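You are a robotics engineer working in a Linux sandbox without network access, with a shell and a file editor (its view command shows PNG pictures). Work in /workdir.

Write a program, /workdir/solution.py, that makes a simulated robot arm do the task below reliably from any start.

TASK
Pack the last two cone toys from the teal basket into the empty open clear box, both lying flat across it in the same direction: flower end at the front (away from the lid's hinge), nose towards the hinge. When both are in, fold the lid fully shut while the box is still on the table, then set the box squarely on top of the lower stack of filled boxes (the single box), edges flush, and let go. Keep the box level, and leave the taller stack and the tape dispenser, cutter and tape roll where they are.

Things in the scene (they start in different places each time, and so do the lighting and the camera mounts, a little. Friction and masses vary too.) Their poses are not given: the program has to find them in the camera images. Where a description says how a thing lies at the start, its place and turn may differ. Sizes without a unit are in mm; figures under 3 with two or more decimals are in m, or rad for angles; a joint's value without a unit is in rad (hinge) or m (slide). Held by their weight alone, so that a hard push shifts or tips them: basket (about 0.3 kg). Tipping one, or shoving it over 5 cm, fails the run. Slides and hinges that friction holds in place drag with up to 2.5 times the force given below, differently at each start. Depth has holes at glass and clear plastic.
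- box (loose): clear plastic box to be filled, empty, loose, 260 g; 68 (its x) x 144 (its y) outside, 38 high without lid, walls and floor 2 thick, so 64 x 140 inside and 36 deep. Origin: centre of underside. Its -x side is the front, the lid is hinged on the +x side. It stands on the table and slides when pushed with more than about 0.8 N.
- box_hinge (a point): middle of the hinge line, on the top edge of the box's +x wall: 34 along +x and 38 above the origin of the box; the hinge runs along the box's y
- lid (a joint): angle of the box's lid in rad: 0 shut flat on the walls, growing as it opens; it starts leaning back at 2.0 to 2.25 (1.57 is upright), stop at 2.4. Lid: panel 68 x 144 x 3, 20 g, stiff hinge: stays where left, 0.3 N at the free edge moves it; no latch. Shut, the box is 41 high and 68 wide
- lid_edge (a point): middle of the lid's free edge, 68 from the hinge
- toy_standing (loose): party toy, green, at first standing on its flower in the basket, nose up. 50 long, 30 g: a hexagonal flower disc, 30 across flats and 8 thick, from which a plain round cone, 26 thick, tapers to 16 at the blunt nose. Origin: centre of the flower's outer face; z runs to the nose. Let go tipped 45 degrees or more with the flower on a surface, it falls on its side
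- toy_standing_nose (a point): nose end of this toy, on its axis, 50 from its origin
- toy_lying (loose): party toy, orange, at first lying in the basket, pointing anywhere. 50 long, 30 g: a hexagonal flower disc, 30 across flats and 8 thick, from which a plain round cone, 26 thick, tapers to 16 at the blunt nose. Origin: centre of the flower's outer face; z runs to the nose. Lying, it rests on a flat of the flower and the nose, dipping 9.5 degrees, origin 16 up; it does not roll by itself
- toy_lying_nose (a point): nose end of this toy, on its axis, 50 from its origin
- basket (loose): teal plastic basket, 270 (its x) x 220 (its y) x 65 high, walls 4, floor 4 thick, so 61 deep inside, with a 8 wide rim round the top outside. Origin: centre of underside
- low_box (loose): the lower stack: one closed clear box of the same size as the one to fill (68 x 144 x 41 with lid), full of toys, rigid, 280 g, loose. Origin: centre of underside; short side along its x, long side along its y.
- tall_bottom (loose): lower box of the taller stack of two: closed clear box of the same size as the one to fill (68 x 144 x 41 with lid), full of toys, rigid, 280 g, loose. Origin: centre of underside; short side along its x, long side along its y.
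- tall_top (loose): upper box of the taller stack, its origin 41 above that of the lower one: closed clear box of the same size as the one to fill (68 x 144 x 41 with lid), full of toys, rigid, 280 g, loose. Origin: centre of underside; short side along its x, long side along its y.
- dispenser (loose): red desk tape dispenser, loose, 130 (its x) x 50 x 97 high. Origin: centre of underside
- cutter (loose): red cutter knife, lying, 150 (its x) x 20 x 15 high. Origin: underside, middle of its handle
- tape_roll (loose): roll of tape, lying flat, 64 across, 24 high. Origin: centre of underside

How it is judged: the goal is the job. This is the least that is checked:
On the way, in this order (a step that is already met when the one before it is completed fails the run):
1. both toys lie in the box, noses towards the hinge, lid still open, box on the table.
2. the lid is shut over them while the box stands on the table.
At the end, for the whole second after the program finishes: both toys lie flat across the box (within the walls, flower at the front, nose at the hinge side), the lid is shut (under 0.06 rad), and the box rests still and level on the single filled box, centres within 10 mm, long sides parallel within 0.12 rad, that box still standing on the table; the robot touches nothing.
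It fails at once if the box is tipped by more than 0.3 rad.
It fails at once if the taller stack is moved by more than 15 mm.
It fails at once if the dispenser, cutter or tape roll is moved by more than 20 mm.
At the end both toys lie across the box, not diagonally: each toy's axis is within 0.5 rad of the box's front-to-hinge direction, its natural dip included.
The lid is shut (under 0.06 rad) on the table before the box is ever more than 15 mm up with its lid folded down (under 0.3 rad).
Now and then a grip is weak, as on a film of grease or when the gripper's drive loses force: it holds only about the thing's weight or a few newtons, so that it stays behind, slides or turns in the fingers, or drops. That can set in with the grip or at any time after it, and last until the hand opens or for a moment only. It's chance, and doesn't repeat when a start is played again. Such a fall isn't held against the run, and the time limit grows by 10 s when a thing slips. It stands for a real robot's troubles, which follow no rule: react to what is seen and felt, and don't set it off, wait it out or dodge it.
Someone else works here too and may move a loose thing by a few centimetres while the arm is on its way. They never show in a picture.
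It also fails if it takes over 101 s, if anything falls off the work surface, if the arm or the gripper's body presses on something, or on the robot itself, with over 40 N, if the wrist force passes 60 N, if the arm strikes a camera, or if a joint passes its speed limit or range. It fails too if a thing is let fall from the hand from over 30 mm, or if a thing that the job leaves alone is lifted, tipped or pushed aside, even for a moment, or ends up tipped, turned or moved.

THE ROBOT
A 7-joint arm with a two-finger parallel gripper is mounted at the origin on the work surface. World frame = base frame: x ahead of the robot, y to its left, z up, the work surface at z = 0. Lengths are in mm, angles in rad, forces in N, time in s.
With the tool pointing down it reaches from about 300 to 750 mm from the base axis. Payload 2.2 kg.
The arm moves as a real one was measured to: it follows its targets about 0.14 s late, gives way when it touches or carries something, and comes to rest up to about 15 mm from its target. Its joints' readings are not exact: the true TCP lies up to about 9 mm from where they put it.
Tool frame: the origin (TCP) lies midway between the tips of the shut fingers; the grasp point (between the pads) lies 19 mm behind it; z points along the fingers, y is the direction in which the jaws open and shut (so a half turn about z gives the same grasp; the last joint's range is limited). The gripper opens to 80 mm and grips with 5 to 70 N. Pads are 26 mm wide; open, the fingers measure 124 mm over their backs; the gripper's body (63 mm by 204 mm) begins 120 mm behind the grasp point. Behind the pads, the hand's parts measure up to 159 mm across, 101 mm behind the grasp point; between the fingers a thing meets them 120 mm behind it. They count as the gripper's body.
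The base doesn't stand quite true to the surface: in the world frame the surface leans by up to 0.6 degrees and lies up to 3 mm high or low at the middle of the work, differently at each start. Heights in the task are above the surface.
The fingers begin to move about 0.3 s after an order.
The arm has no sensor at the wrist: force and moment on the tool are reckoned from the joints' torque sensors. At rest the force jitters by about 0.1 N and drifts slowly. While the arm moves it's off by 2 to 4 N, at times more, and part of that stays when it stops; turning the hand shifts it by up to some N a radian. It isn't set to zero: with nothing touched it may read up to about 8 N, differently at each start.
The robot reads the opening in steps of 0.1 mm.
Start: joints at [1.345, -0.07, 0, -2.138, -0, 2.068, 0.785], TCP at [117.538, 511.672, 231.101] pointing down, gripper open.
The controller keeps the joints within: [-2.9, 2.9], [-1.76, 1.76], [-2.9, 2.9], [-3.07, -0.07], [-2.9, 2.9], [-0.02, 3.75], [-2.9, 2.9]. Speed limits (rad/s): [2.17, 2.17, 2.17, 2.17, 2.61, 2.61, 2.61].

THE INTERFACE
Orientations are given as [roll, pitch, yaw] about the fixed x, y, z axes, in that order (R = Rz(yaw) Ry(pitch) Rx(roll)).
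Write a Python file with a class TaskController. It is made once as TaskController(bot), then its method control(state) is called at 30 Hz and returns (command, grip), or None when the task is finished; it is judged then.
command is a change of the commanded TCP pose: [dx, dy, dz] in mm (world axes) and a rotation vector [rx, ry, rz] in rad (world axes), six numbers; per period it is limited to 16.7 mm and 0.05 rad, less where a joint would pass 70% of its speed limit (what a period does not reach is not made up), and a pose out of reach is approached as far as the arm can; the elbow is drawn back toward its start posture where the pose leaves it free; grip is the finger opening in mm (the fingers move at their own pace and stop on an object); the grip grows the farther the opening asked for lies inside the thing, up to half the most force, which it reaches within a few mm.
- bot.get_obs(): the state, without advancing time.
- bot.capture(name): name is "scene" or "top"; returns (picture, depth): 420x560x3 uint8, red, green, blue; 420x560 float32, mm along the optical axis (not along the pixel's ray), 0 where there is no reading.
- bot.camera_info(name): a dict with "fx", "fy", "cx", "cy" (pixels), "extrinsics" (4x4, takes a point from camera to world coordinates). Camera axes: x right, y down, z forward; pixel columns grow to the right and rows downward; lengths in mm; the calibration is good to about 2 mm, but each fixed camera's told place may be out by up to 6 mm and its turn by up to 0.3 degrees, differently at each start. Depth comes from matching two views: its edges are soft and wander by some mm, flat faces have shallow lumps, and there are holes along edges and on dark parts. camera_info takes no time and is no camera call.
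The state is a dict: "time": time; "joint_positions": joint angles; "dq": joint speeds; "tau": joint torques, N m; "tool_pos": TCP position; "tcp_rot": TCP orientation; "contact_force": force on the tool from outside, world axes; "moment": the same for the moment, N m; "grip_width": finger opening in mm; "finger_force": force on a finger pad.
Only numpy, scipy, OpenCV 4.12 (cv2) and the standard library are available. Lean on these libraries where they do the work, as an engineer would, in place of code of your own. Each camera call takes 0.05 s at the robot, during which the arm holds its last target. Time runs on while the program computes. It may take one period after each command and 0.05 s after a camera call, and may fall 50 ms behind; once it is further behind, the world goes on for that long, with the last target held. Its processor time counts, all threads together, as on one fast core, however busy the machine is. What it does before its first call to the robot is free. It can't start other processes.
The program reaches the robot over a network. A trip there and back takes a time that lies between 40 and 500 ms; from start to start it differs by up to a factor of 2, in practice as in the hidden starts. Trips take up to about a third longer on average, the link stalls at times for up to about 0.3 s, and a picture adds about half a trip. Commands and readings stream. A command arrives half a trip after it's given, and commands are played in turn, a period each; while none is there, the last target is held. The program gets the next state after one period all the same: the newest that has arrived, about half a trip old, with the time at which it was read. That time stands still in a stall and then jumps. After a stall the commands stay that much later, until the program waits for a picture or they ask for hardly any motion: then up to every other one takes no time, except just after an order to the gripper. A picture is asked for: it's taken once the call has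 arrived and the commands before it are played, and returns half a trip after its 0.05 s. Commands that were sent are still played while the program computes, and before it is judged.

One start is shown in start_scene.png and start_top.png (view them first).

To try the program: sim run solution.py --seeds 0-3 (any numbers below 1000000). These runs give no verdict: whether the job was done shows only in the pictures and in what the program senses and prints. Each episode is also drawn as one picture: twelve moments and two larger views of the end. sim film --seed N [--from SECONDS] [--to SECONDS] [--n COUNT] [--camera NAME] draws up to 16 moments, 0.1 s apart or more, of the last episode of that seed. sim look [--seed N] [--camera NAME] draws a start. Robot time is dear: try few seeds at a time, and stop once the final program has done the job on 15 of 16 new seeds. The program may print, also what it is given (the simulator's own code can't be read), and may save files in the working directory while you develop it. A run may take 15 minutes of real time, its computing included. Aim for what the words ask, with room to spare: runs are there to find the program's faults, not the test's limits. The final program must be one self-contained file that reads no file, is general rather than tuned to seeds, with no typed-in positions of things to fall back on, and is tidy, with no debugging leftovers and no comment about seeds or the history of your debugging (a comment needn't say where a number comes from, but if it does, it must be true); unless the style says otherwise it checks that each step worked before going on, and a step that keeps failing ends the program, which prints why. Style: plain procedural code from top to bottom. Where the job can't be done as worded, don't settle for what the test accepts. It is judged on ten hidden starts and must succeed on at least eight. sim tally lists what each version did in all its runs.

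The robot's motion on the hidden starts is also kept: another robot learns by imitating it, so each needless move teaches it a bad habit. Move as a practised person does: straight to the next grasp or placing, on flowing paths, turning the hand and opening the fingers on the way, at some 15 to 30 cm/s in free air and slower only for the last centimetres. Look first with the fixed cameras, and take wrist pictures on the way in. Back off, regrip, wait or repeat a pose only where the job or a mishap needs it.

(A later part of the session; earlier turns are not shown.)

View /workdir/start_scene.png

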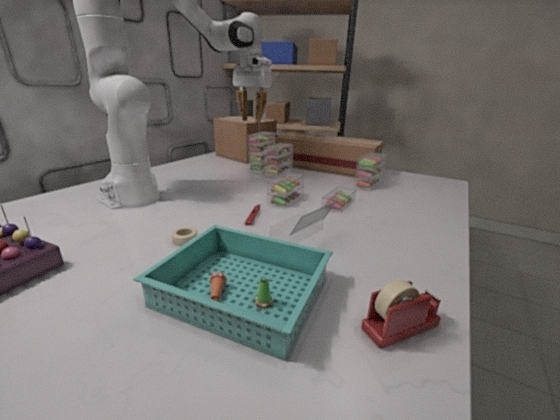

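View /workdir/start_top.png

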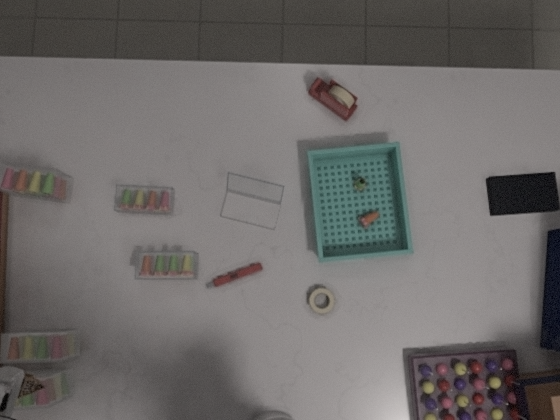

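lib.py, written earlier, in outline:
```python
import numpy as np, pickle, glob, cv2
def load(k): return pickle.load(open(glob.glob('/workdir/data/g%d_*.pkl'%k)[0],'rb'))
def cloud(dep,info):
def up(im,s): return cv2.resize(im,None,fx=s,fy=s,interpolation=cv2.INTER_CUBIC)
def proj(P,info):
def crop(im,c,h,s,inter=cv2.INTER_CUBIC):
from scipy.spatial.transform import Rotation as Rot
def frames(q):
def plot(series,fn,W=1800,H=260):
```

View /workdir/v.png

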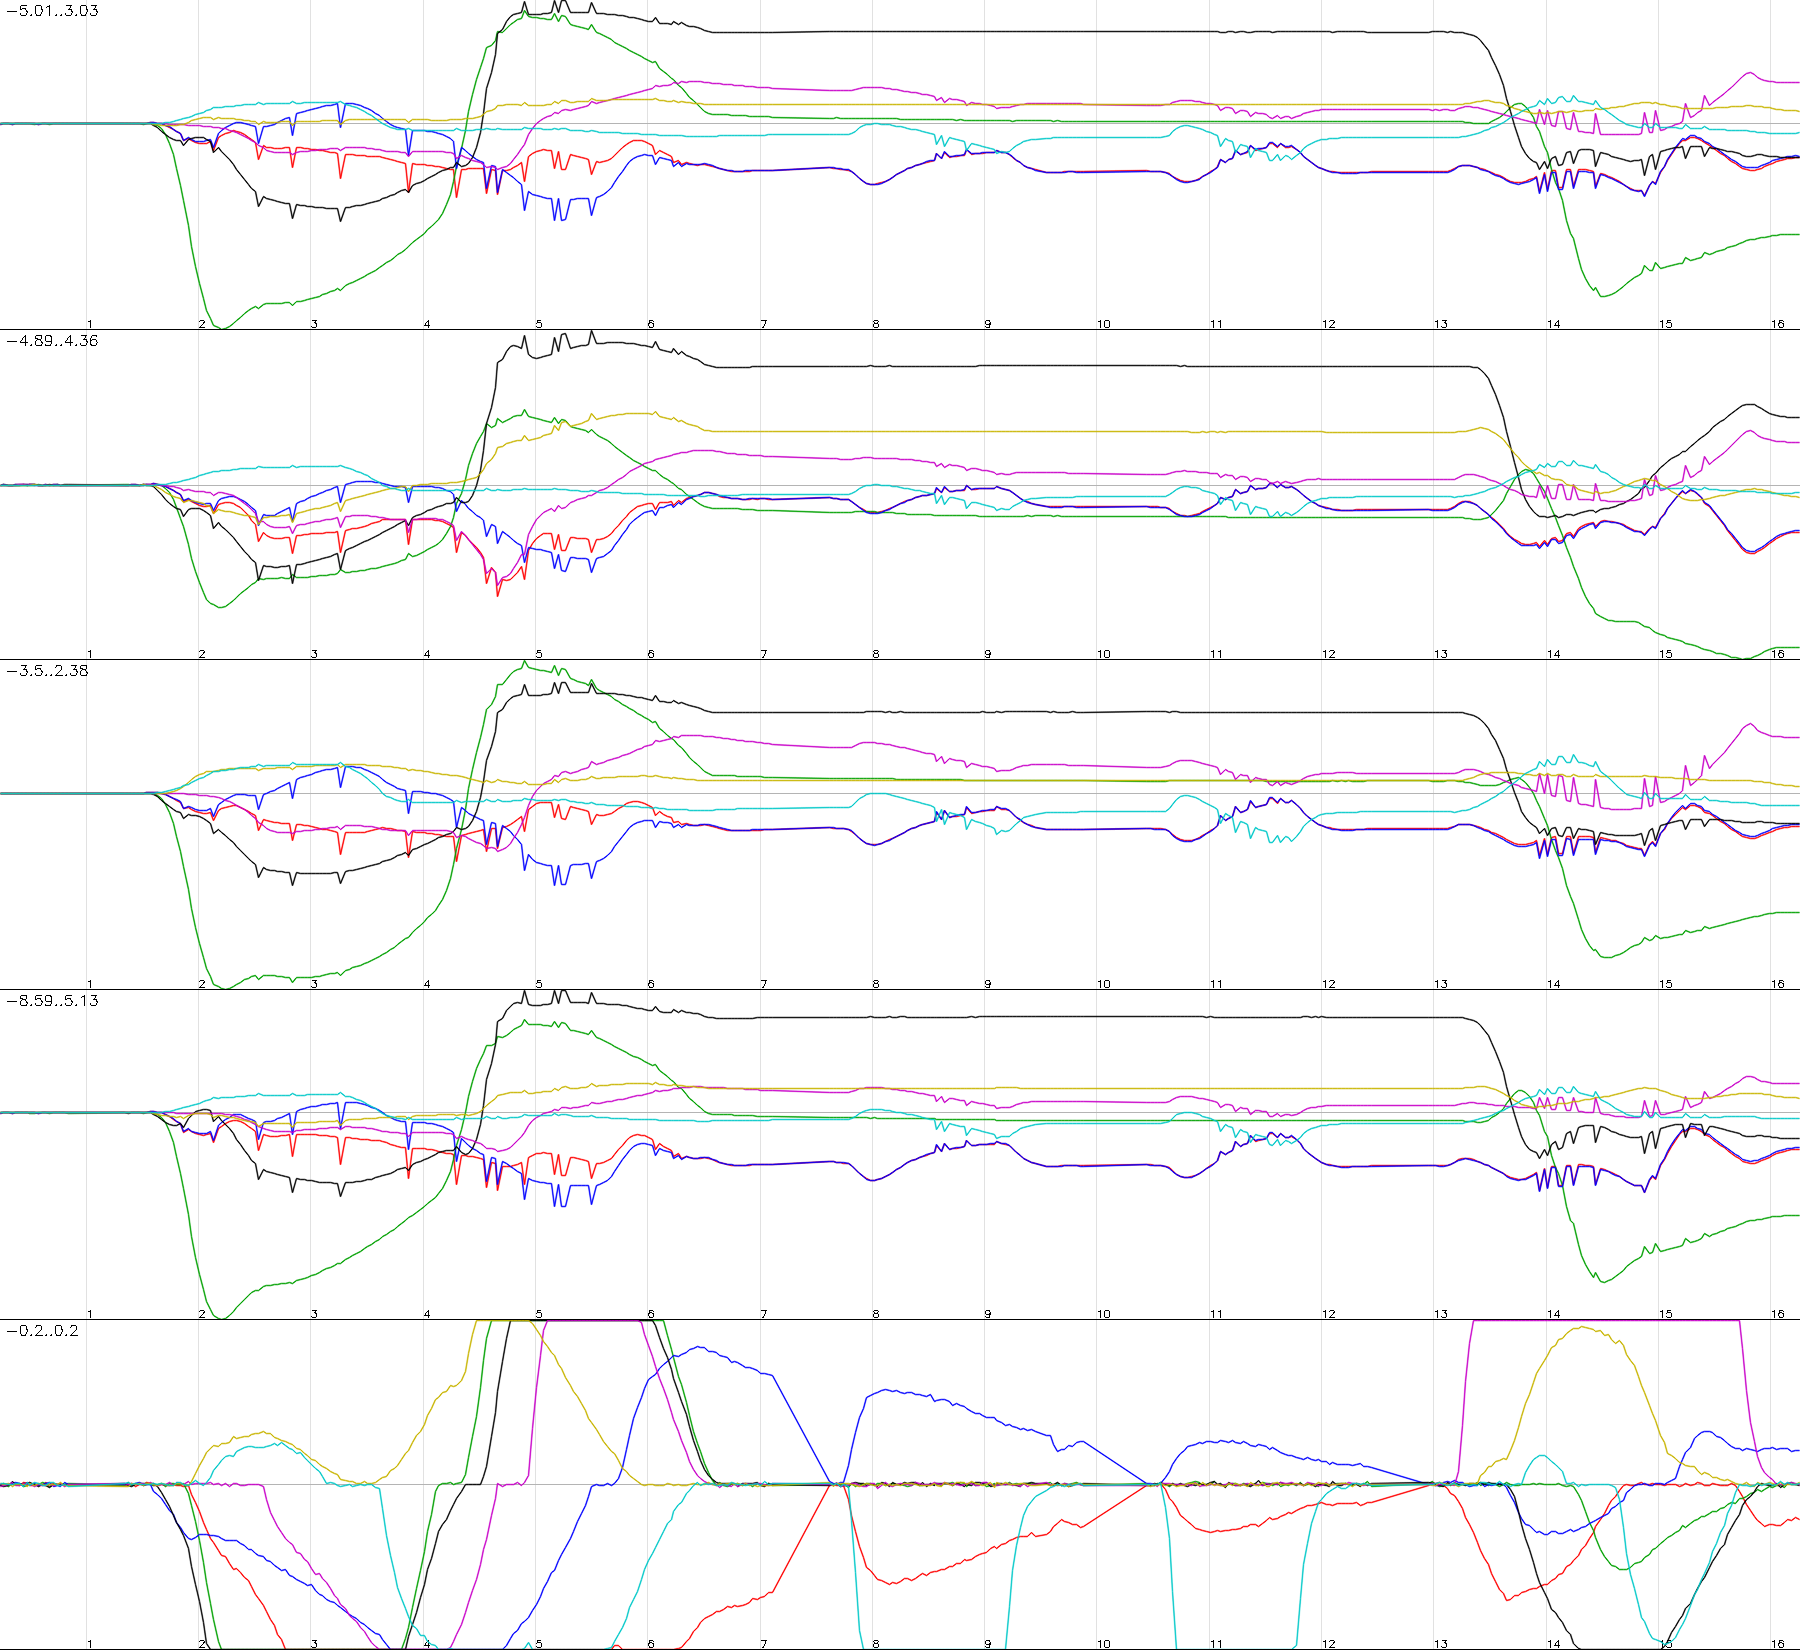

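```bash
cd /workdir; cat > vis0.py <<'E'
from lib import *
from scipy.optimize import least_squares
def sdist(polys,px):
    d=np.full(len(px),1e3,'f4')
    for p in polys:
        h=cv2.convexHull(p.astype('f4'))[:,0];e=np.roll(h,-1,0)-h
        n=np.c_[e[:,1],-e[:,0]];n/=np.linalg.norm(n,axis=1)[:,None]+1e-9
        d=np.minimum(d,(n@px.T-(n*h).sum(1)[:,None]).max(0))
    return d
def band(polys,r,valid=None):
    m=np.zeros((420,560),'u1')
    for p in polys: cv2.fillConvexPoly(m,cv2.convexHull(p.round().astype('i4')),1)
    k=np.ones((2*r+1,)*2,'u1');b=cv2.dilate(m,k)>cv2.erode(m,k)
    if valid is not None:b&=valid
    v,u=np.nonzero(b);return np.c_[u,v].astype('f4'),(v,u)
def draw(im,polys,c,h,s):
    o=crop(im,c,h,s)
    for p in polys: cv2.polylines(o,[((cv2.convexHull(p.astype('f4'))[:,0]-c+h)*s).round().astype('i4')],True,(0,255,0),1)
    return o
E
cat > a4.py <<'E'
from vis0 import *
np.set_printoptions(precision=2,suppress=True,linewidth=150)
log,pics,info=pickle.load(open('ex1.pkl','rb'))
def chrom(im,wb):
    return im.astype('f4')/wb
im,dep=pics[0]['scene'];P=cloud(dep,info['scene']);wb=np.median(im[(abs(P[...,2])<10)&(dep>0)],0)
bg=cv2.GaussianBlur(chrom(im,wb),(0,0),.8)
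def fingers(sh,w,T,off):
    Z=np.array([0,30,60,90,118]);th=sh[:5];hw=np.interp(Z,[0,118],sh[5:7]);o=[]
    for s in(-1,1):
        p=np.array([(x*a,s*(w/2+sh[7]+y*t),-z+(sh[8] if z==0 else 0)) for z,t,a in zip(Z,th,hw) for x in(-1,1) for y in (0,1)])
        o.append(proj(p@T[:3,:3].T+T[:3,3]+off,info['scene']))
    return o
sh0=np.array([2,15,26,34,39,11,13,0,0.]);obs=[];ims=[]
for d in pics[1:13]:
    T,J=fkj(d['st']['joint_positions']);w=d['st']['grip_width']
    f=cv2.GaussianBlur(chrom(d['scene'][0],wb),(0,0),.8)
    c=lambda f:(f[...,0]-f[...,2])/(f.sum(2)+.1)
    c1,c0=c(f),np.minimum(c(bg),0)
    pol=fingers(sh0,w,T,0);px,ix=band(pol,1);
    m=np.zeros((420,560),'u1')
    for p in pol: cv2.fillConvexPoly(m,cv2.convexHull(p.round().astype('i4')),1)
    fg=np.median(c1[cv2.erode(m,np.ones((5,5)))>0]);print(fg,np.median(f[m>0],0))
    # matting along the line background->finger colour
    F=np.median(f[cv2.erode(m,np.ones((5,5)))>0],0)
    ch=lambda f:f/(f.sum(-1,keepdims=True)+.1)
    lin=lambda f:f[...,0]-f[...,2]
    a1=(lin(f)-np.minimum(lin(bg),0))/(lin(F)-np.minimum(lin(bg),0))
    D=F-bg;a2=((f-bg)*D).sum(2)/((D*D).sum(2)+1e-3)
    cc=proj(T[:3,3]-T[:3,2]*60,info['scene'])
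    ims.append(np.vstack([crop((np.clip(a,0,1)*255).astype('u1'),cc,50,3) for a in (a1,a2,(c1-c0)/(fg-c0))]))
cv2.imwrite('v.png',np.vstack([np.hstack(ims[:6]),np.hstack(ims[6:])]))
E
python3 a4.py
```

View /workdir/v.png

```text
0.08475079555296518 [0.5  0.46 0.4 ]
0.07422298272997363 [0.54 0.5  0.43]
0.07643331509885176 [0.51 0.47 0.42]
0.08469582246681943 [0.54 0.49 0.42]
0.08224074749883789 [0.55 0.49 0.43]
0.08628287231471687 [0.56 0.5  0.43]
0.06343148879095074 [0.59 0.53 0.48]
0.07764407012626971 [0.56 0.5  0.44]
0.14324964316902766 [0.49 0.4  0.31]
0.07952175790863472 [0.51 0.46 0.4 ]
0.07158097890424137 [0.48 0.44 0.39]
0.05793562684808689 [0.6  0.55 0.49]
```

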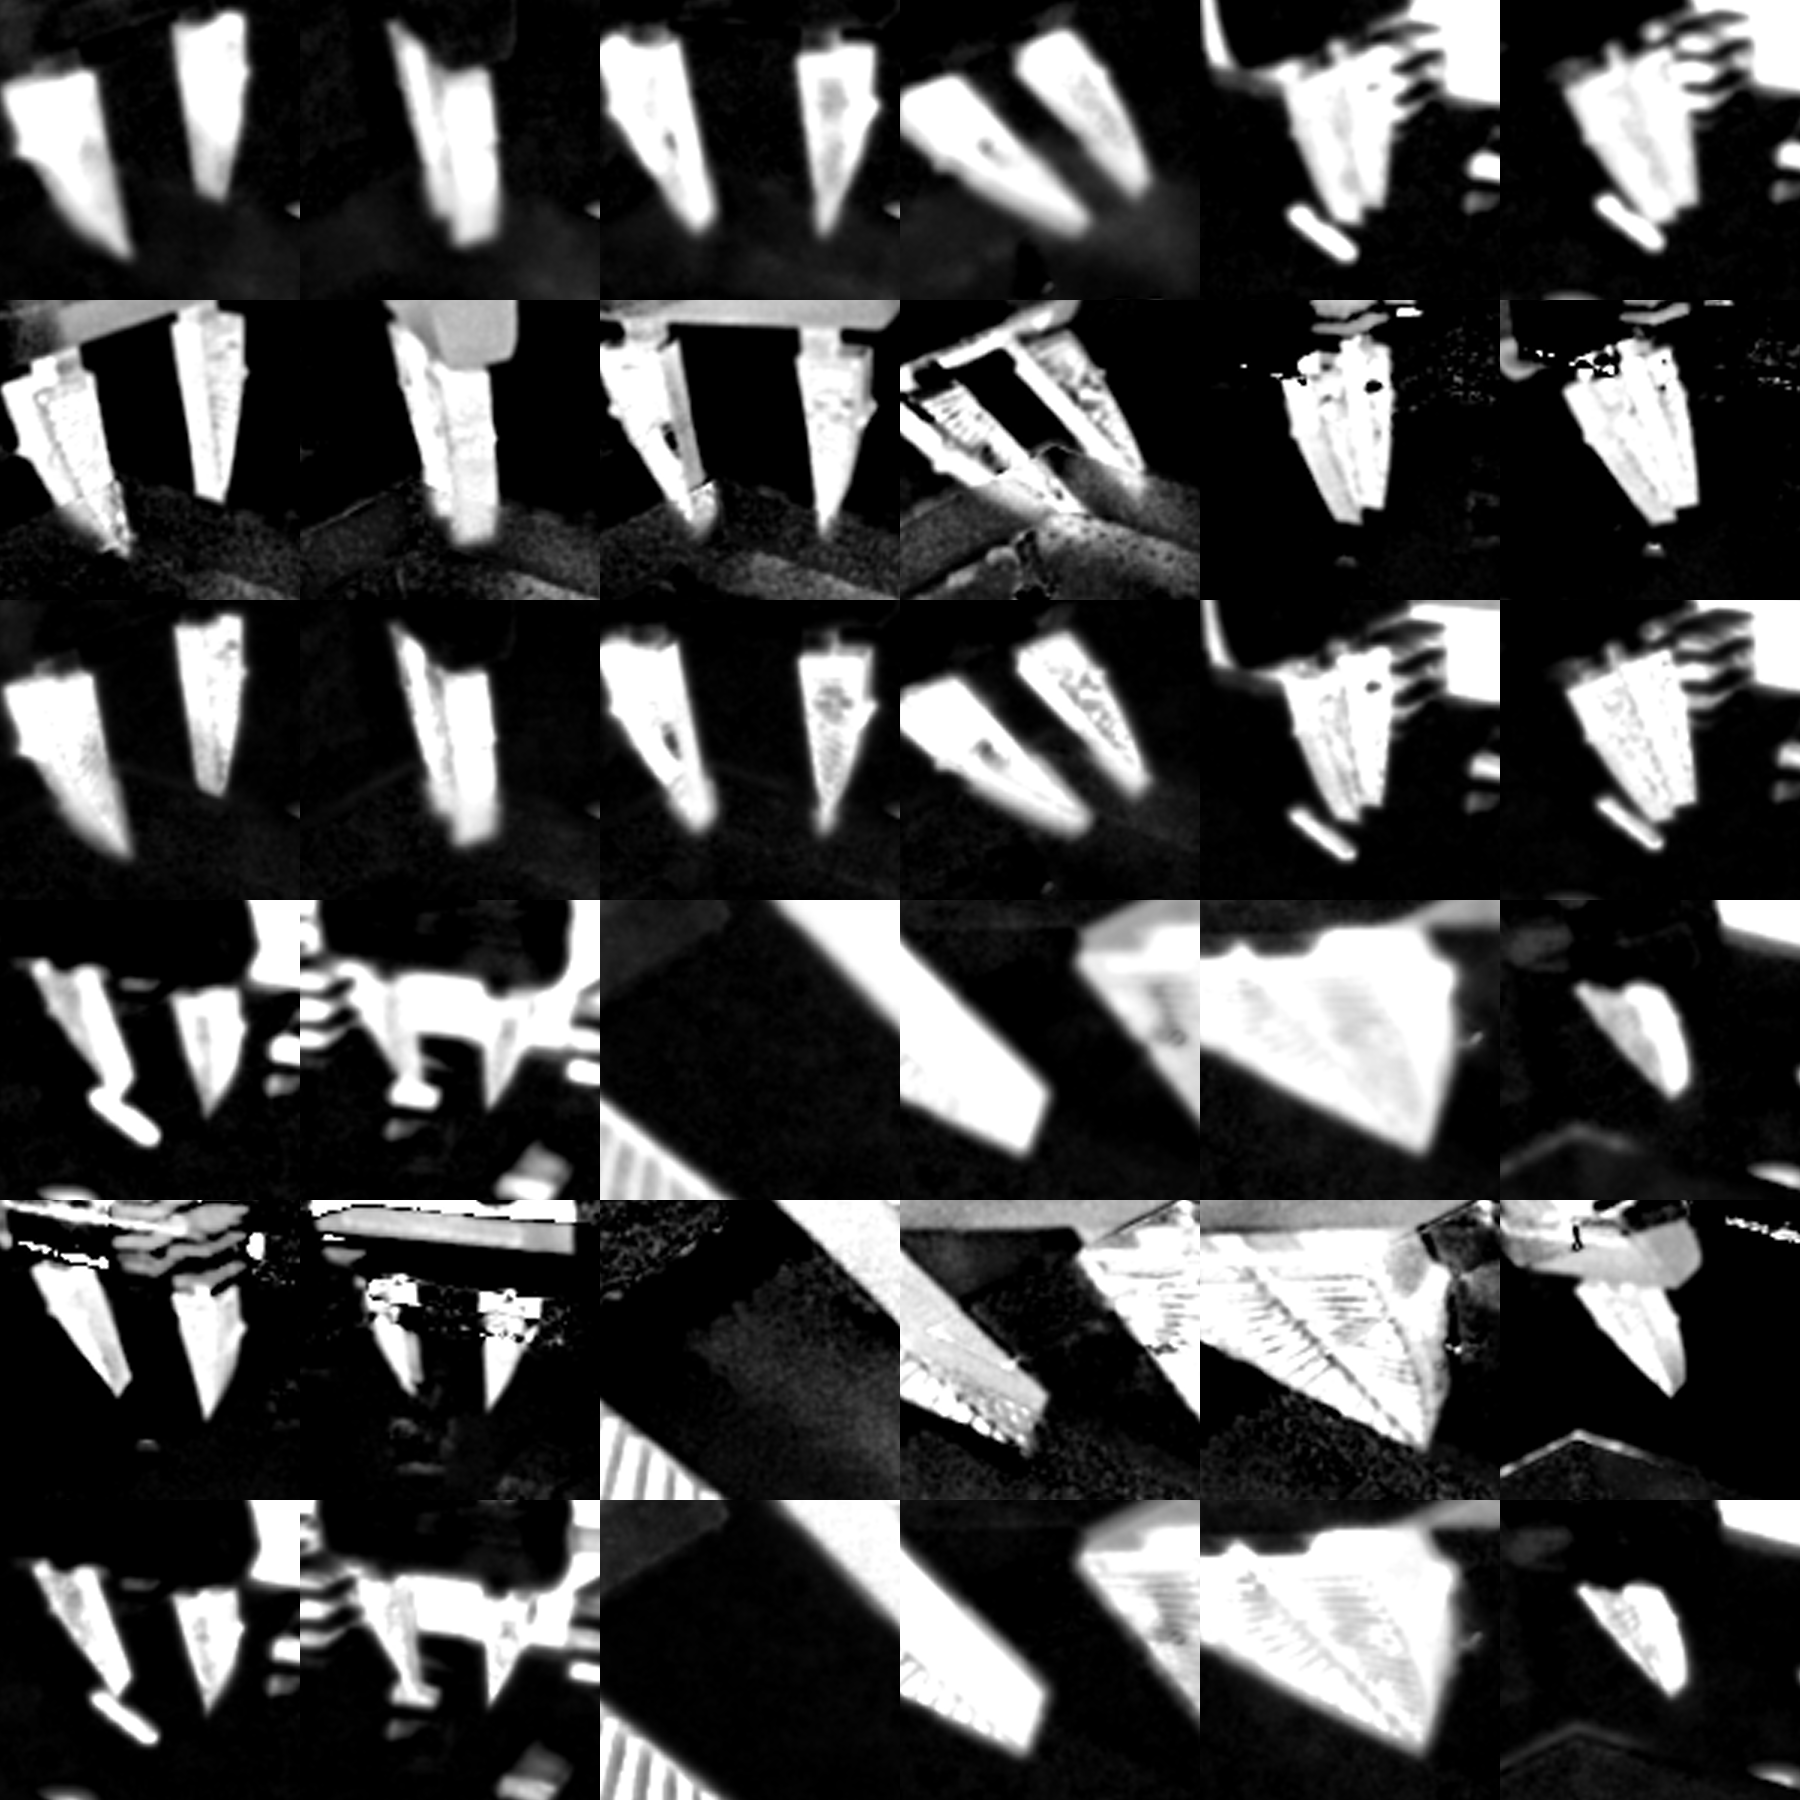

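```bash
cd /workdir; cat > a5.py <<'E'
from vis0 import *
from scipy.spatial import ConvexHull
np.set_printoptions(precision=2,suppress=True,linewidth=150)
log,pics,info=pickle.load(open('ex1.pkl','rb'))
im,dep=pics[0]['scene'];P=cloud(dep,info['scene']);tb=(abs(P[...,2])<10)&(dep>0)
def feat(im):
    f=cv2.GaussianBlur(im.astype('f4'),(0,0),.6);wb=np.median(f[tb],0);f/=wb
    return np.dstack([f.mean(2)*.3,f[...,0]-f[...,2]]),wb
bg,_=feat(im)
Z=np.array([0,30,60,90,118])
def f3(sh,w):
    th=sh[:5];hw=np.interp(Z,[0,118],sh[5:7])
    return [np.array([(x*a,s*(w/2+sh[7]+y*t),-z+(sh[8] if z==0 else 0)) for z,t,a in zip(Z,th,hw) for x in(-1,1) for y in (0,1)]) for s in (-1,1)]
def fingers(sh,w,T,off): return [proj(p@T[:3,:3].T+T[:3,3]+off,info['scene']) for p in f3(sh,w)]
sh0=np.array([2,15,26,34,39,11,13,0,0.]);obs=[]
for d in pics[1:14]:
    T,J=fkj(d['st']['joint_positions']);w=d['st']['grip_width']
    f,wb=feat(d['scene'][0]);pol=fingers(sh0,w,T,0)
    m=np.zeros((420,560),'u1')
    for p in pol: cv2.fillConvexPoly(m,cv2.convexHull(p.round().astype('i4')),1)
    F=np.median(f[cv2.erode(m,np.ones((5,5)))>0],0);D=F-bg;DD=(D*D).sum(2)
    a=np.clip((((f-bg)*D).sum(2)/(DD+1e-5)-.5)*1.5+.5,0,1)
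    ok=(DD>.1**2)&(bg[...,1]<.05)
    c0=proj(T[:3,3],info['scene']);c1=proj(T[:3,3]-T[:3,2]*95,info['scene']);v,u=np.mgrid[:420,:560]
    ok&=((u-c1[0])*(c0-c1)[0]+(v-c1[1])*(c0-c1)[1])>0
    px,ix=band(pol,7,ok);obs.append((T,w,px,a[ix],d));print(wb,F)
E=info['scene']['extrinsics']
def basis(T):
    r=T[:3,3]-E[:3,3];r/=np.linalg.norm(r);a=np.cross(r,[0,0,1]);a/=np.linalg.norm(a);return np.array([a,np.cross(a,r),r])
def res1(sh,o,x): 
    T,w,px,a,_=o;return np.clip(.5-sdist(fingers(sh,w,T,x@basis(T)[:2]),px)/2.5,0,1)-a
use=[0,1,2,3,4,5,6,7,11,12]
def res(x): return np.concatenate([res1(x[:9],obs[k],x[9+2*i:11+2*i]) for i,k in enumerate(use)]+[(x[:9]-sh0)*.1])
def LS(f,x0,h=.3,**k):
    return least_squares(f,x0,jac=lambda x:np.array([(f(x+h*e)-f(x-h*e))/2/h for e in np.eye(len(x))]).T,**k)
r=LS(res,np.r_[sh0,np.zeros(2*len(use))],max_nfev=25);sh=r.x[:9];print(sh)
out=[];ims=[]
for i,k in enumerate(use):
    T,w,px,a,d=obs[k];B=basis(T);off=r.x[9+2*i:11+2*i]@B[:2];pol=fingers(sh,w,T,off)
    m=np.zeros((420,560),'u1')
    for p in pol: cv2.fillConvexPoly(m,cv2.convexHull(p.round().astype('i4')),1)
    s=(cv2.erode(m,np.ones((5,5)))>0)&(d['scene'][1]>0);X=cloud(d['scene'][1],info['scene'])[s]-E[:3,3];L=np.linalg.norm(X,axis=1);X/=L[:,None];best=np.full(len(L),1e9)
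    for p in f3(sh,w):
        eq=ConvexHull(p@T[:3,:3].T+T[:3,3]+off-E[:3,3]).equations;den=X@eq[:,:3].T;t=-eq[:,3]/den
        ti=np.where(den<0,t,-1e9).max(1);to=np.where(den>0,t,1e9).min(1);best=np.where(ti<to,np.minimum(best,ti),best)
    rng=np.median((L-best)[best<1e8]);out.append((k,off+rng*B[2]));print(k,T[:3,3],r.x[9+2*i:11+2*i],rng.round(1),off+rng*B[2])
    ims.append(draw(d['scene'][0][...,::-1],pol,proj(T[:3,3]-T[:3,2]*50,info['scene']),45,4))
caps=[]
for k,d in enumerate(pics[1:14]):
    T,J=fkj(d['st']['joint_positions'])
    if T[2,2]>-.85: continue
    g=d['top'][0].astype('f4').mean(2);an=np.linspace(0,2*np.pi,32,endpoint=False)
    mod=lambda x:[proj(T[:3,3]-T[:3,2]*384+np.r_[x[:2],0]+x[2]*np.c_[np.cos(an),np.sin(an)]@T[:3,:2].T,info['top'])]
    px,ix=band(mod(np.array([0,0,36.])),6)
    if len(px)<500: continue
    lo,hi=np.percentile(g[ix],[15,75]);a=np.clip(((hi-g[ix])/(hi-lo)-.5)*1.5+.5,0,1)
    rr=LS(lambda x:np.clip(.5-sdist(mod(x),px)/2,0,1)-a,np.array([0,0,36.]));print(k,T[:3,3],T[:3,2],rr.x,rr.fun.std());caps.append((k,rr.x))
    ims.append(draw(d['top'][0][...,::-1],mod(rr.x),mod(rr.x)[0].mean(0),30,6))
ims+=[ims[0]*0]*5
cv2.imwrite('v.png',np.vstack([np.hstack(ims[i:i+5]) for i in (0,5,10,15)]))
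pickle.dump((out,caps),open('cal.pkl','wb'))
E
python3 a5.py
```

View /workdir/v.png

```text
[143.18 140.41 135.48] [0.13 0.12]
[141.09 138.34 133.5 ] [0.14 0.11]
[142.75 139.98 135.05] [0.13 0.11]
[139.67 136.88 132.08] [0.14 0.14]
[134.58 131.91 127.32] [0.15 0.14]
[138.71 136.03 131.26] [0.15 0.14]
[134.99 132.36 127.67] [0.15 0.1 ]
[130.16 127.5  123.05] [0.14 0.12]
[137.73 134.89 130.09] [0.12 0.18]
[138.36 135.62 130.83] [0.13 0.11]
[139.28 136.56 131.78] [0.13 0.1 ]
[142.05 139.23 134.4 ] [0.15 0.09]
[142.41 139.61 134.73] [0.16 0.09]
[-1.32 12.03 24.15 35.61 34.36 12.   11.96  1.02 -8.37]
0 [ 444.44 -216.53  109.45] [1.19 0.21] 1.0 [-0.01  1.56 -0.32]
1 [ 444.85 -215.81  109.31] [ 1.49 -2.39] -0.3 [ 2.04  0.24 -1.94]
2 [ 445.   -215.6   109.31] [ 0.97 -1.64] 3.2 [-0.89  2.01 -2.97]
3 [ 453.52 -218.99  100.56] [ 5.78 -1.33] -4.4 [7.15 1.54 1.07]
4 [506.82 -14.6  124.04] [ 0.32 -0.13] 1.0 [-0.21  0.93 -0.53]
5 [515.28 -14.09 118.  ] [ 1.43 -1.4 ] -0.2 [ 1.6   0.14 -1.21]
6 [509.39 -10.34 122.44] [1.53 2.6 ] 0.9 [0.31 2.37 2.04]
7 [584.7  155.81 122.47] [-0.59  1.7 ] 2.0 [-1.43  2.12  0.89]
11 [296.26 -15.49  63.57] [2.39 3.37] -3.9 [3.26 0.17 4.66]
12 [259.5  -10.72  26.95] [2.9  3.13] -1.7 [2.14 1.97 3.58]
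0 [ 444.44 -216.53  109.45] [-0.01 -0.01 -1.  ] [ 6.08  2.97 33.7 ] 0.2289229035646108
1 [ 444.85 -215.81  109.31] [-0.   -0.01 -1.  ] [ 6.06  2.72 33.76] 0.23655787614052887
2 [ 445.   -215.6   109.31] [-0. -0. -1.] [ 6.03  2.86 33.65] 0.26059233036967205
4 [506.82 -14.6  124.04] [ 0.11  0.02 -0.99] [ 5.53  2.79 34.09] 0.25603884903283564
5 [515.28 -14.09 118.  ] [ 0.38  0.02 -0.92] [ 5.2   2.05 35.88] 0.30208900368964303
6 [509.39 -10.34 122.44] [-0.    0.4  -0.92] [ 4.97  3.61 32.13] 0.28866167306368284
7 [584.7  155.81 122.47] [-0.02  0.4  -0.92] [ 4.95  3.55 32.73] 0.1618383702908297
11 [296.26 -15.49  63.57] [ 0.07  0.37 -0.93] [ 4.18  2.41 33.24] 0.2289712318981125
12 [259.5  -10.72  26.95] [ 0.08  0.36 -0.93] [ 3.7   2.89 32.44] 0.15074855941684212
```

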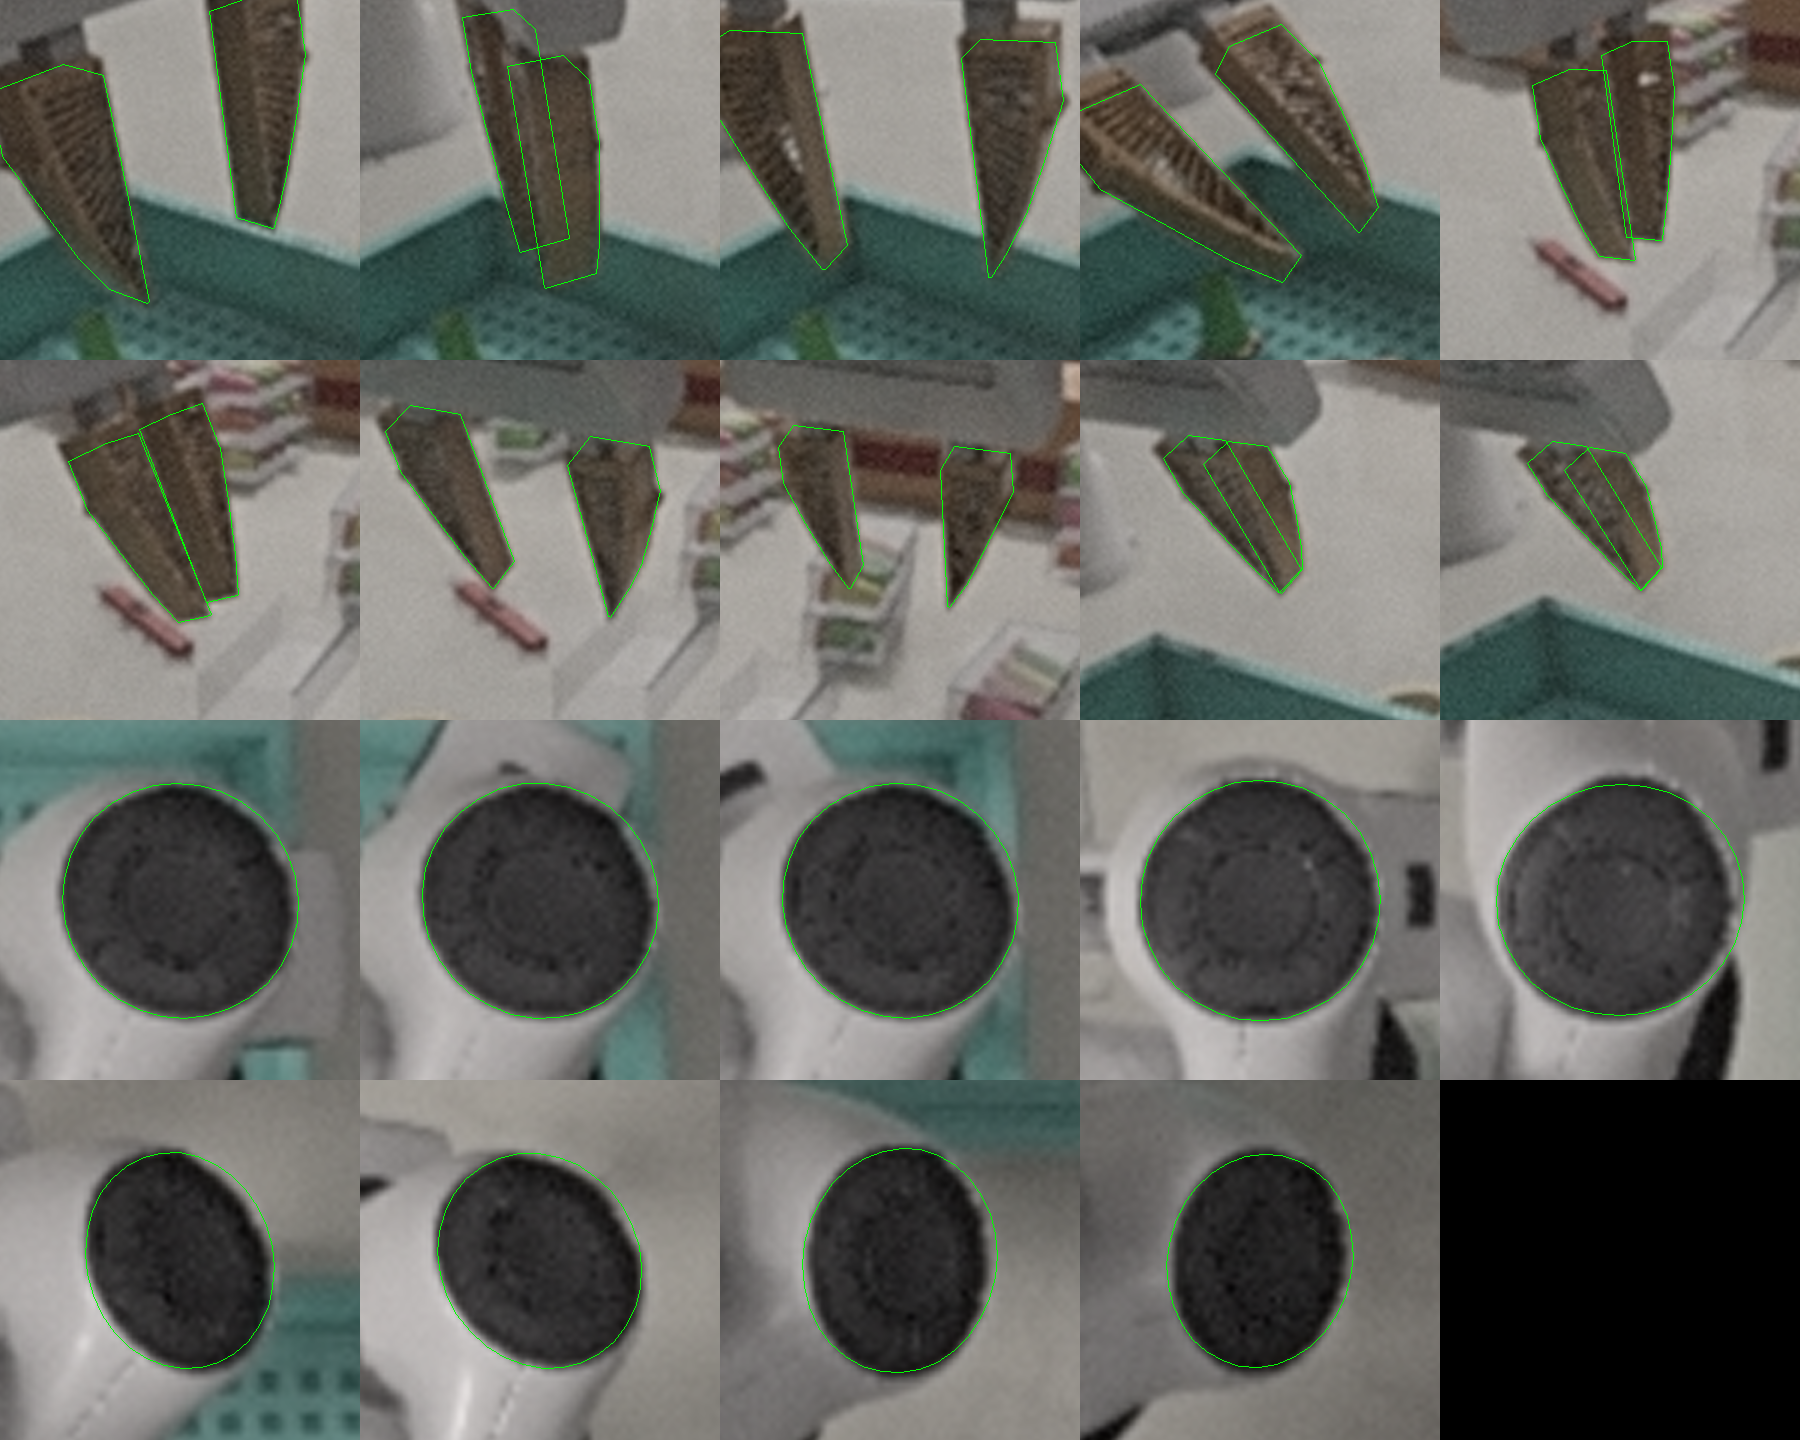

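```bash
cd /workdir; sed -i 's/(x\[:9\]-sh0)\*.1\]/(x[:9]-sh0)*np.r_[[.1]*8,100]]/' a5.py; cat >> a5.py <<'E'
for n in ('top','scene'):
    im,dep=pics[0][n];P=cloud(dep,info[n]);m=(abs(P[...,2])<14)&(dep>0)&(np.hypot(P[...,0]-500,P[...,1])<450);X=P[m]
    for t in (8,5,3,3):
        c=np.linalg.lstsq(np.c_[np.ones(len(X)),X[:,:2]],X[:,2],rcond=None)[0];X=P[m];X=X[abs(X[:,2]-c[0]-X[:,:2]@c[1:])<t]
    p=pics[-1]['st']['tool_pos'];print(n,c*[1,1000,1000],c[0]+p[:2]@c[1:],p)
    Q=P[m];r=Q[:,2]-c[0]-Q[:,:2]@c[1:]
    print(np.array([[np.median(r[(abs(Q[:,0]-x)<50)&(abs(Q[:,1]-y)<50)]) for y in range(-400,401,100)] for x in range(300,801,100)]))
E
python3 a5.py 2>&1| tail -n +14
```

```text
[-0.52 15.62 27.74 37.25 33.66 12.48 11.53  0.83 -0.  ]
0 [ 444.44 -216.53  109.45] [1.28 6.93] -2.8 [0.1  1.58 7.41]
1 [ 444.85 -215.81  109.31] [1.68 4.84] -4.8 [2.5  0.11 6.56]
2 [ 445.   -215.6   109.31] [1.05 4.8 ] -0.7 [-0.62  1.88  4.55]
3 [ 453.52 -218.99  100.56] [1.64 5.43] -3.0 [0.92 1.37 6.18]
4 [506.82 -14.6  124.04] [-0.61  7.46] -2.1 [-1.07  0.55  7.69]
5 [515.28 -14.09 118.  ] [-1.39  6.11] -1.8 [-1.66  0.03  6.29]
6 [509.39 -10.34 122.44] [0.03 7.87] -4.2 [ 0.41 -0.61  8.91]
7 [584.7  155.81 122.47] [-1.5   7.15] -3.0 [-1.31 -0.79  7.73]
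11 [296.26 -15.49  63.57] [-0.13  9.72] -8.5 [ 2.72 -2.82 12.34]
12 [259.5  -10.72  26.95] [0.31 9.46] -6.6 [ 1.63 -1.07 11.35]
0 [ 444.44 -216.53  109.45] [-0.01 -0.01 -1.  ] [ 6.08  2.97 33.7 ] 0.2289229035646108
1 [ 444.85 -215.81  109.31] [-0.   -0.01 -1.  ] [ 6.06  2.72 33.76] 0.23655787614052887
2 [ 445.   -215.6   109.31] [-0. -0. -1.] [ 6.03  2.86 33.65] 0.26059233036967205
4 [506.82 -14.6  124.04] [ 0.11  0.02 -0.99] [ 5.53  2.79 34.09] 0.25603884903283564
5 [515.28 -14.09 118.  ] [ 0.38  0.02 -0.92] [ 5.2   2.05 35.88] 0.30208900368964303
6 [509.39 -10.34 122.44] [-0.    0.4  -0.92] [ 4.97  3.61 32.13] 0.28866167306368284
7 [584.7  155.81 122.47] [-0.02  0.4  -0.92] [ 4.95  3.55 32.73] 0.1618383702908297
11 [296.26 -15.49  63.57] [ 0.07  0.37 -0.93] [ 4.18  2.41 33.24] 0.2289712318981125
12 [259.5  -10.72  26.95] [ 0.08  0.36 -0.93] [ 3.7   2.89 32.44] 0.15074855941684212
top [ 7.64 -1.29  4.22] 7.24611518638415 [254.43 -14.44   4.02]
[[-2.12  1.52  2.01  1.14 -0.47 -0.38 -0.5   0.86 -0.8 ]
 [-0.31  0.61  2.52  0.4   0.46  0.27 -1.35  0.    1.34]
 [-0.65  2.73  2.83  0.13  0.44 -0.45 -0.31  0.59  0.54]
 [-1.66 -0.75  0.64  0.42 -0.33 -1.96  2.07  0.11  0.18]
 [-0.25 -0.4  -2.12 -0.85  0.35 -0.8  -0.08 -0.32 -0.13]
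 [ 0.92 -1.11 -0.95  0.54  0.69 -1.23 -0.09  0.12 -2.29]]
scene [12.15 -4.72  8.59] 10.824914626967075 [254.43 -14.44   4.02]
[[-0.4   3.73  3.8   3.7   0.08 -0.67 -0.74 -0.35 -1.23]
 [-0.07  3.6   3.83  3.99 -0.23 -0.47 -0.33  0.03 -0.52]
 [-0.21  3.44  4.32  2.43 -0.21 -0.97  0.6   0.65 -0.77]
 [-0.23 -0.07  0.12  0.22  0.08 -0.38  1.09  1.05 -0.77]
 [ 0.12 -0.17 -0.04 -0.11 -0.33 -0.67  0.21  0.52 -0.66]
 [-0.08 -0.1   0.33  0.1   0.12  0.03 -0.16 -0.35 -0.4 ]]
```

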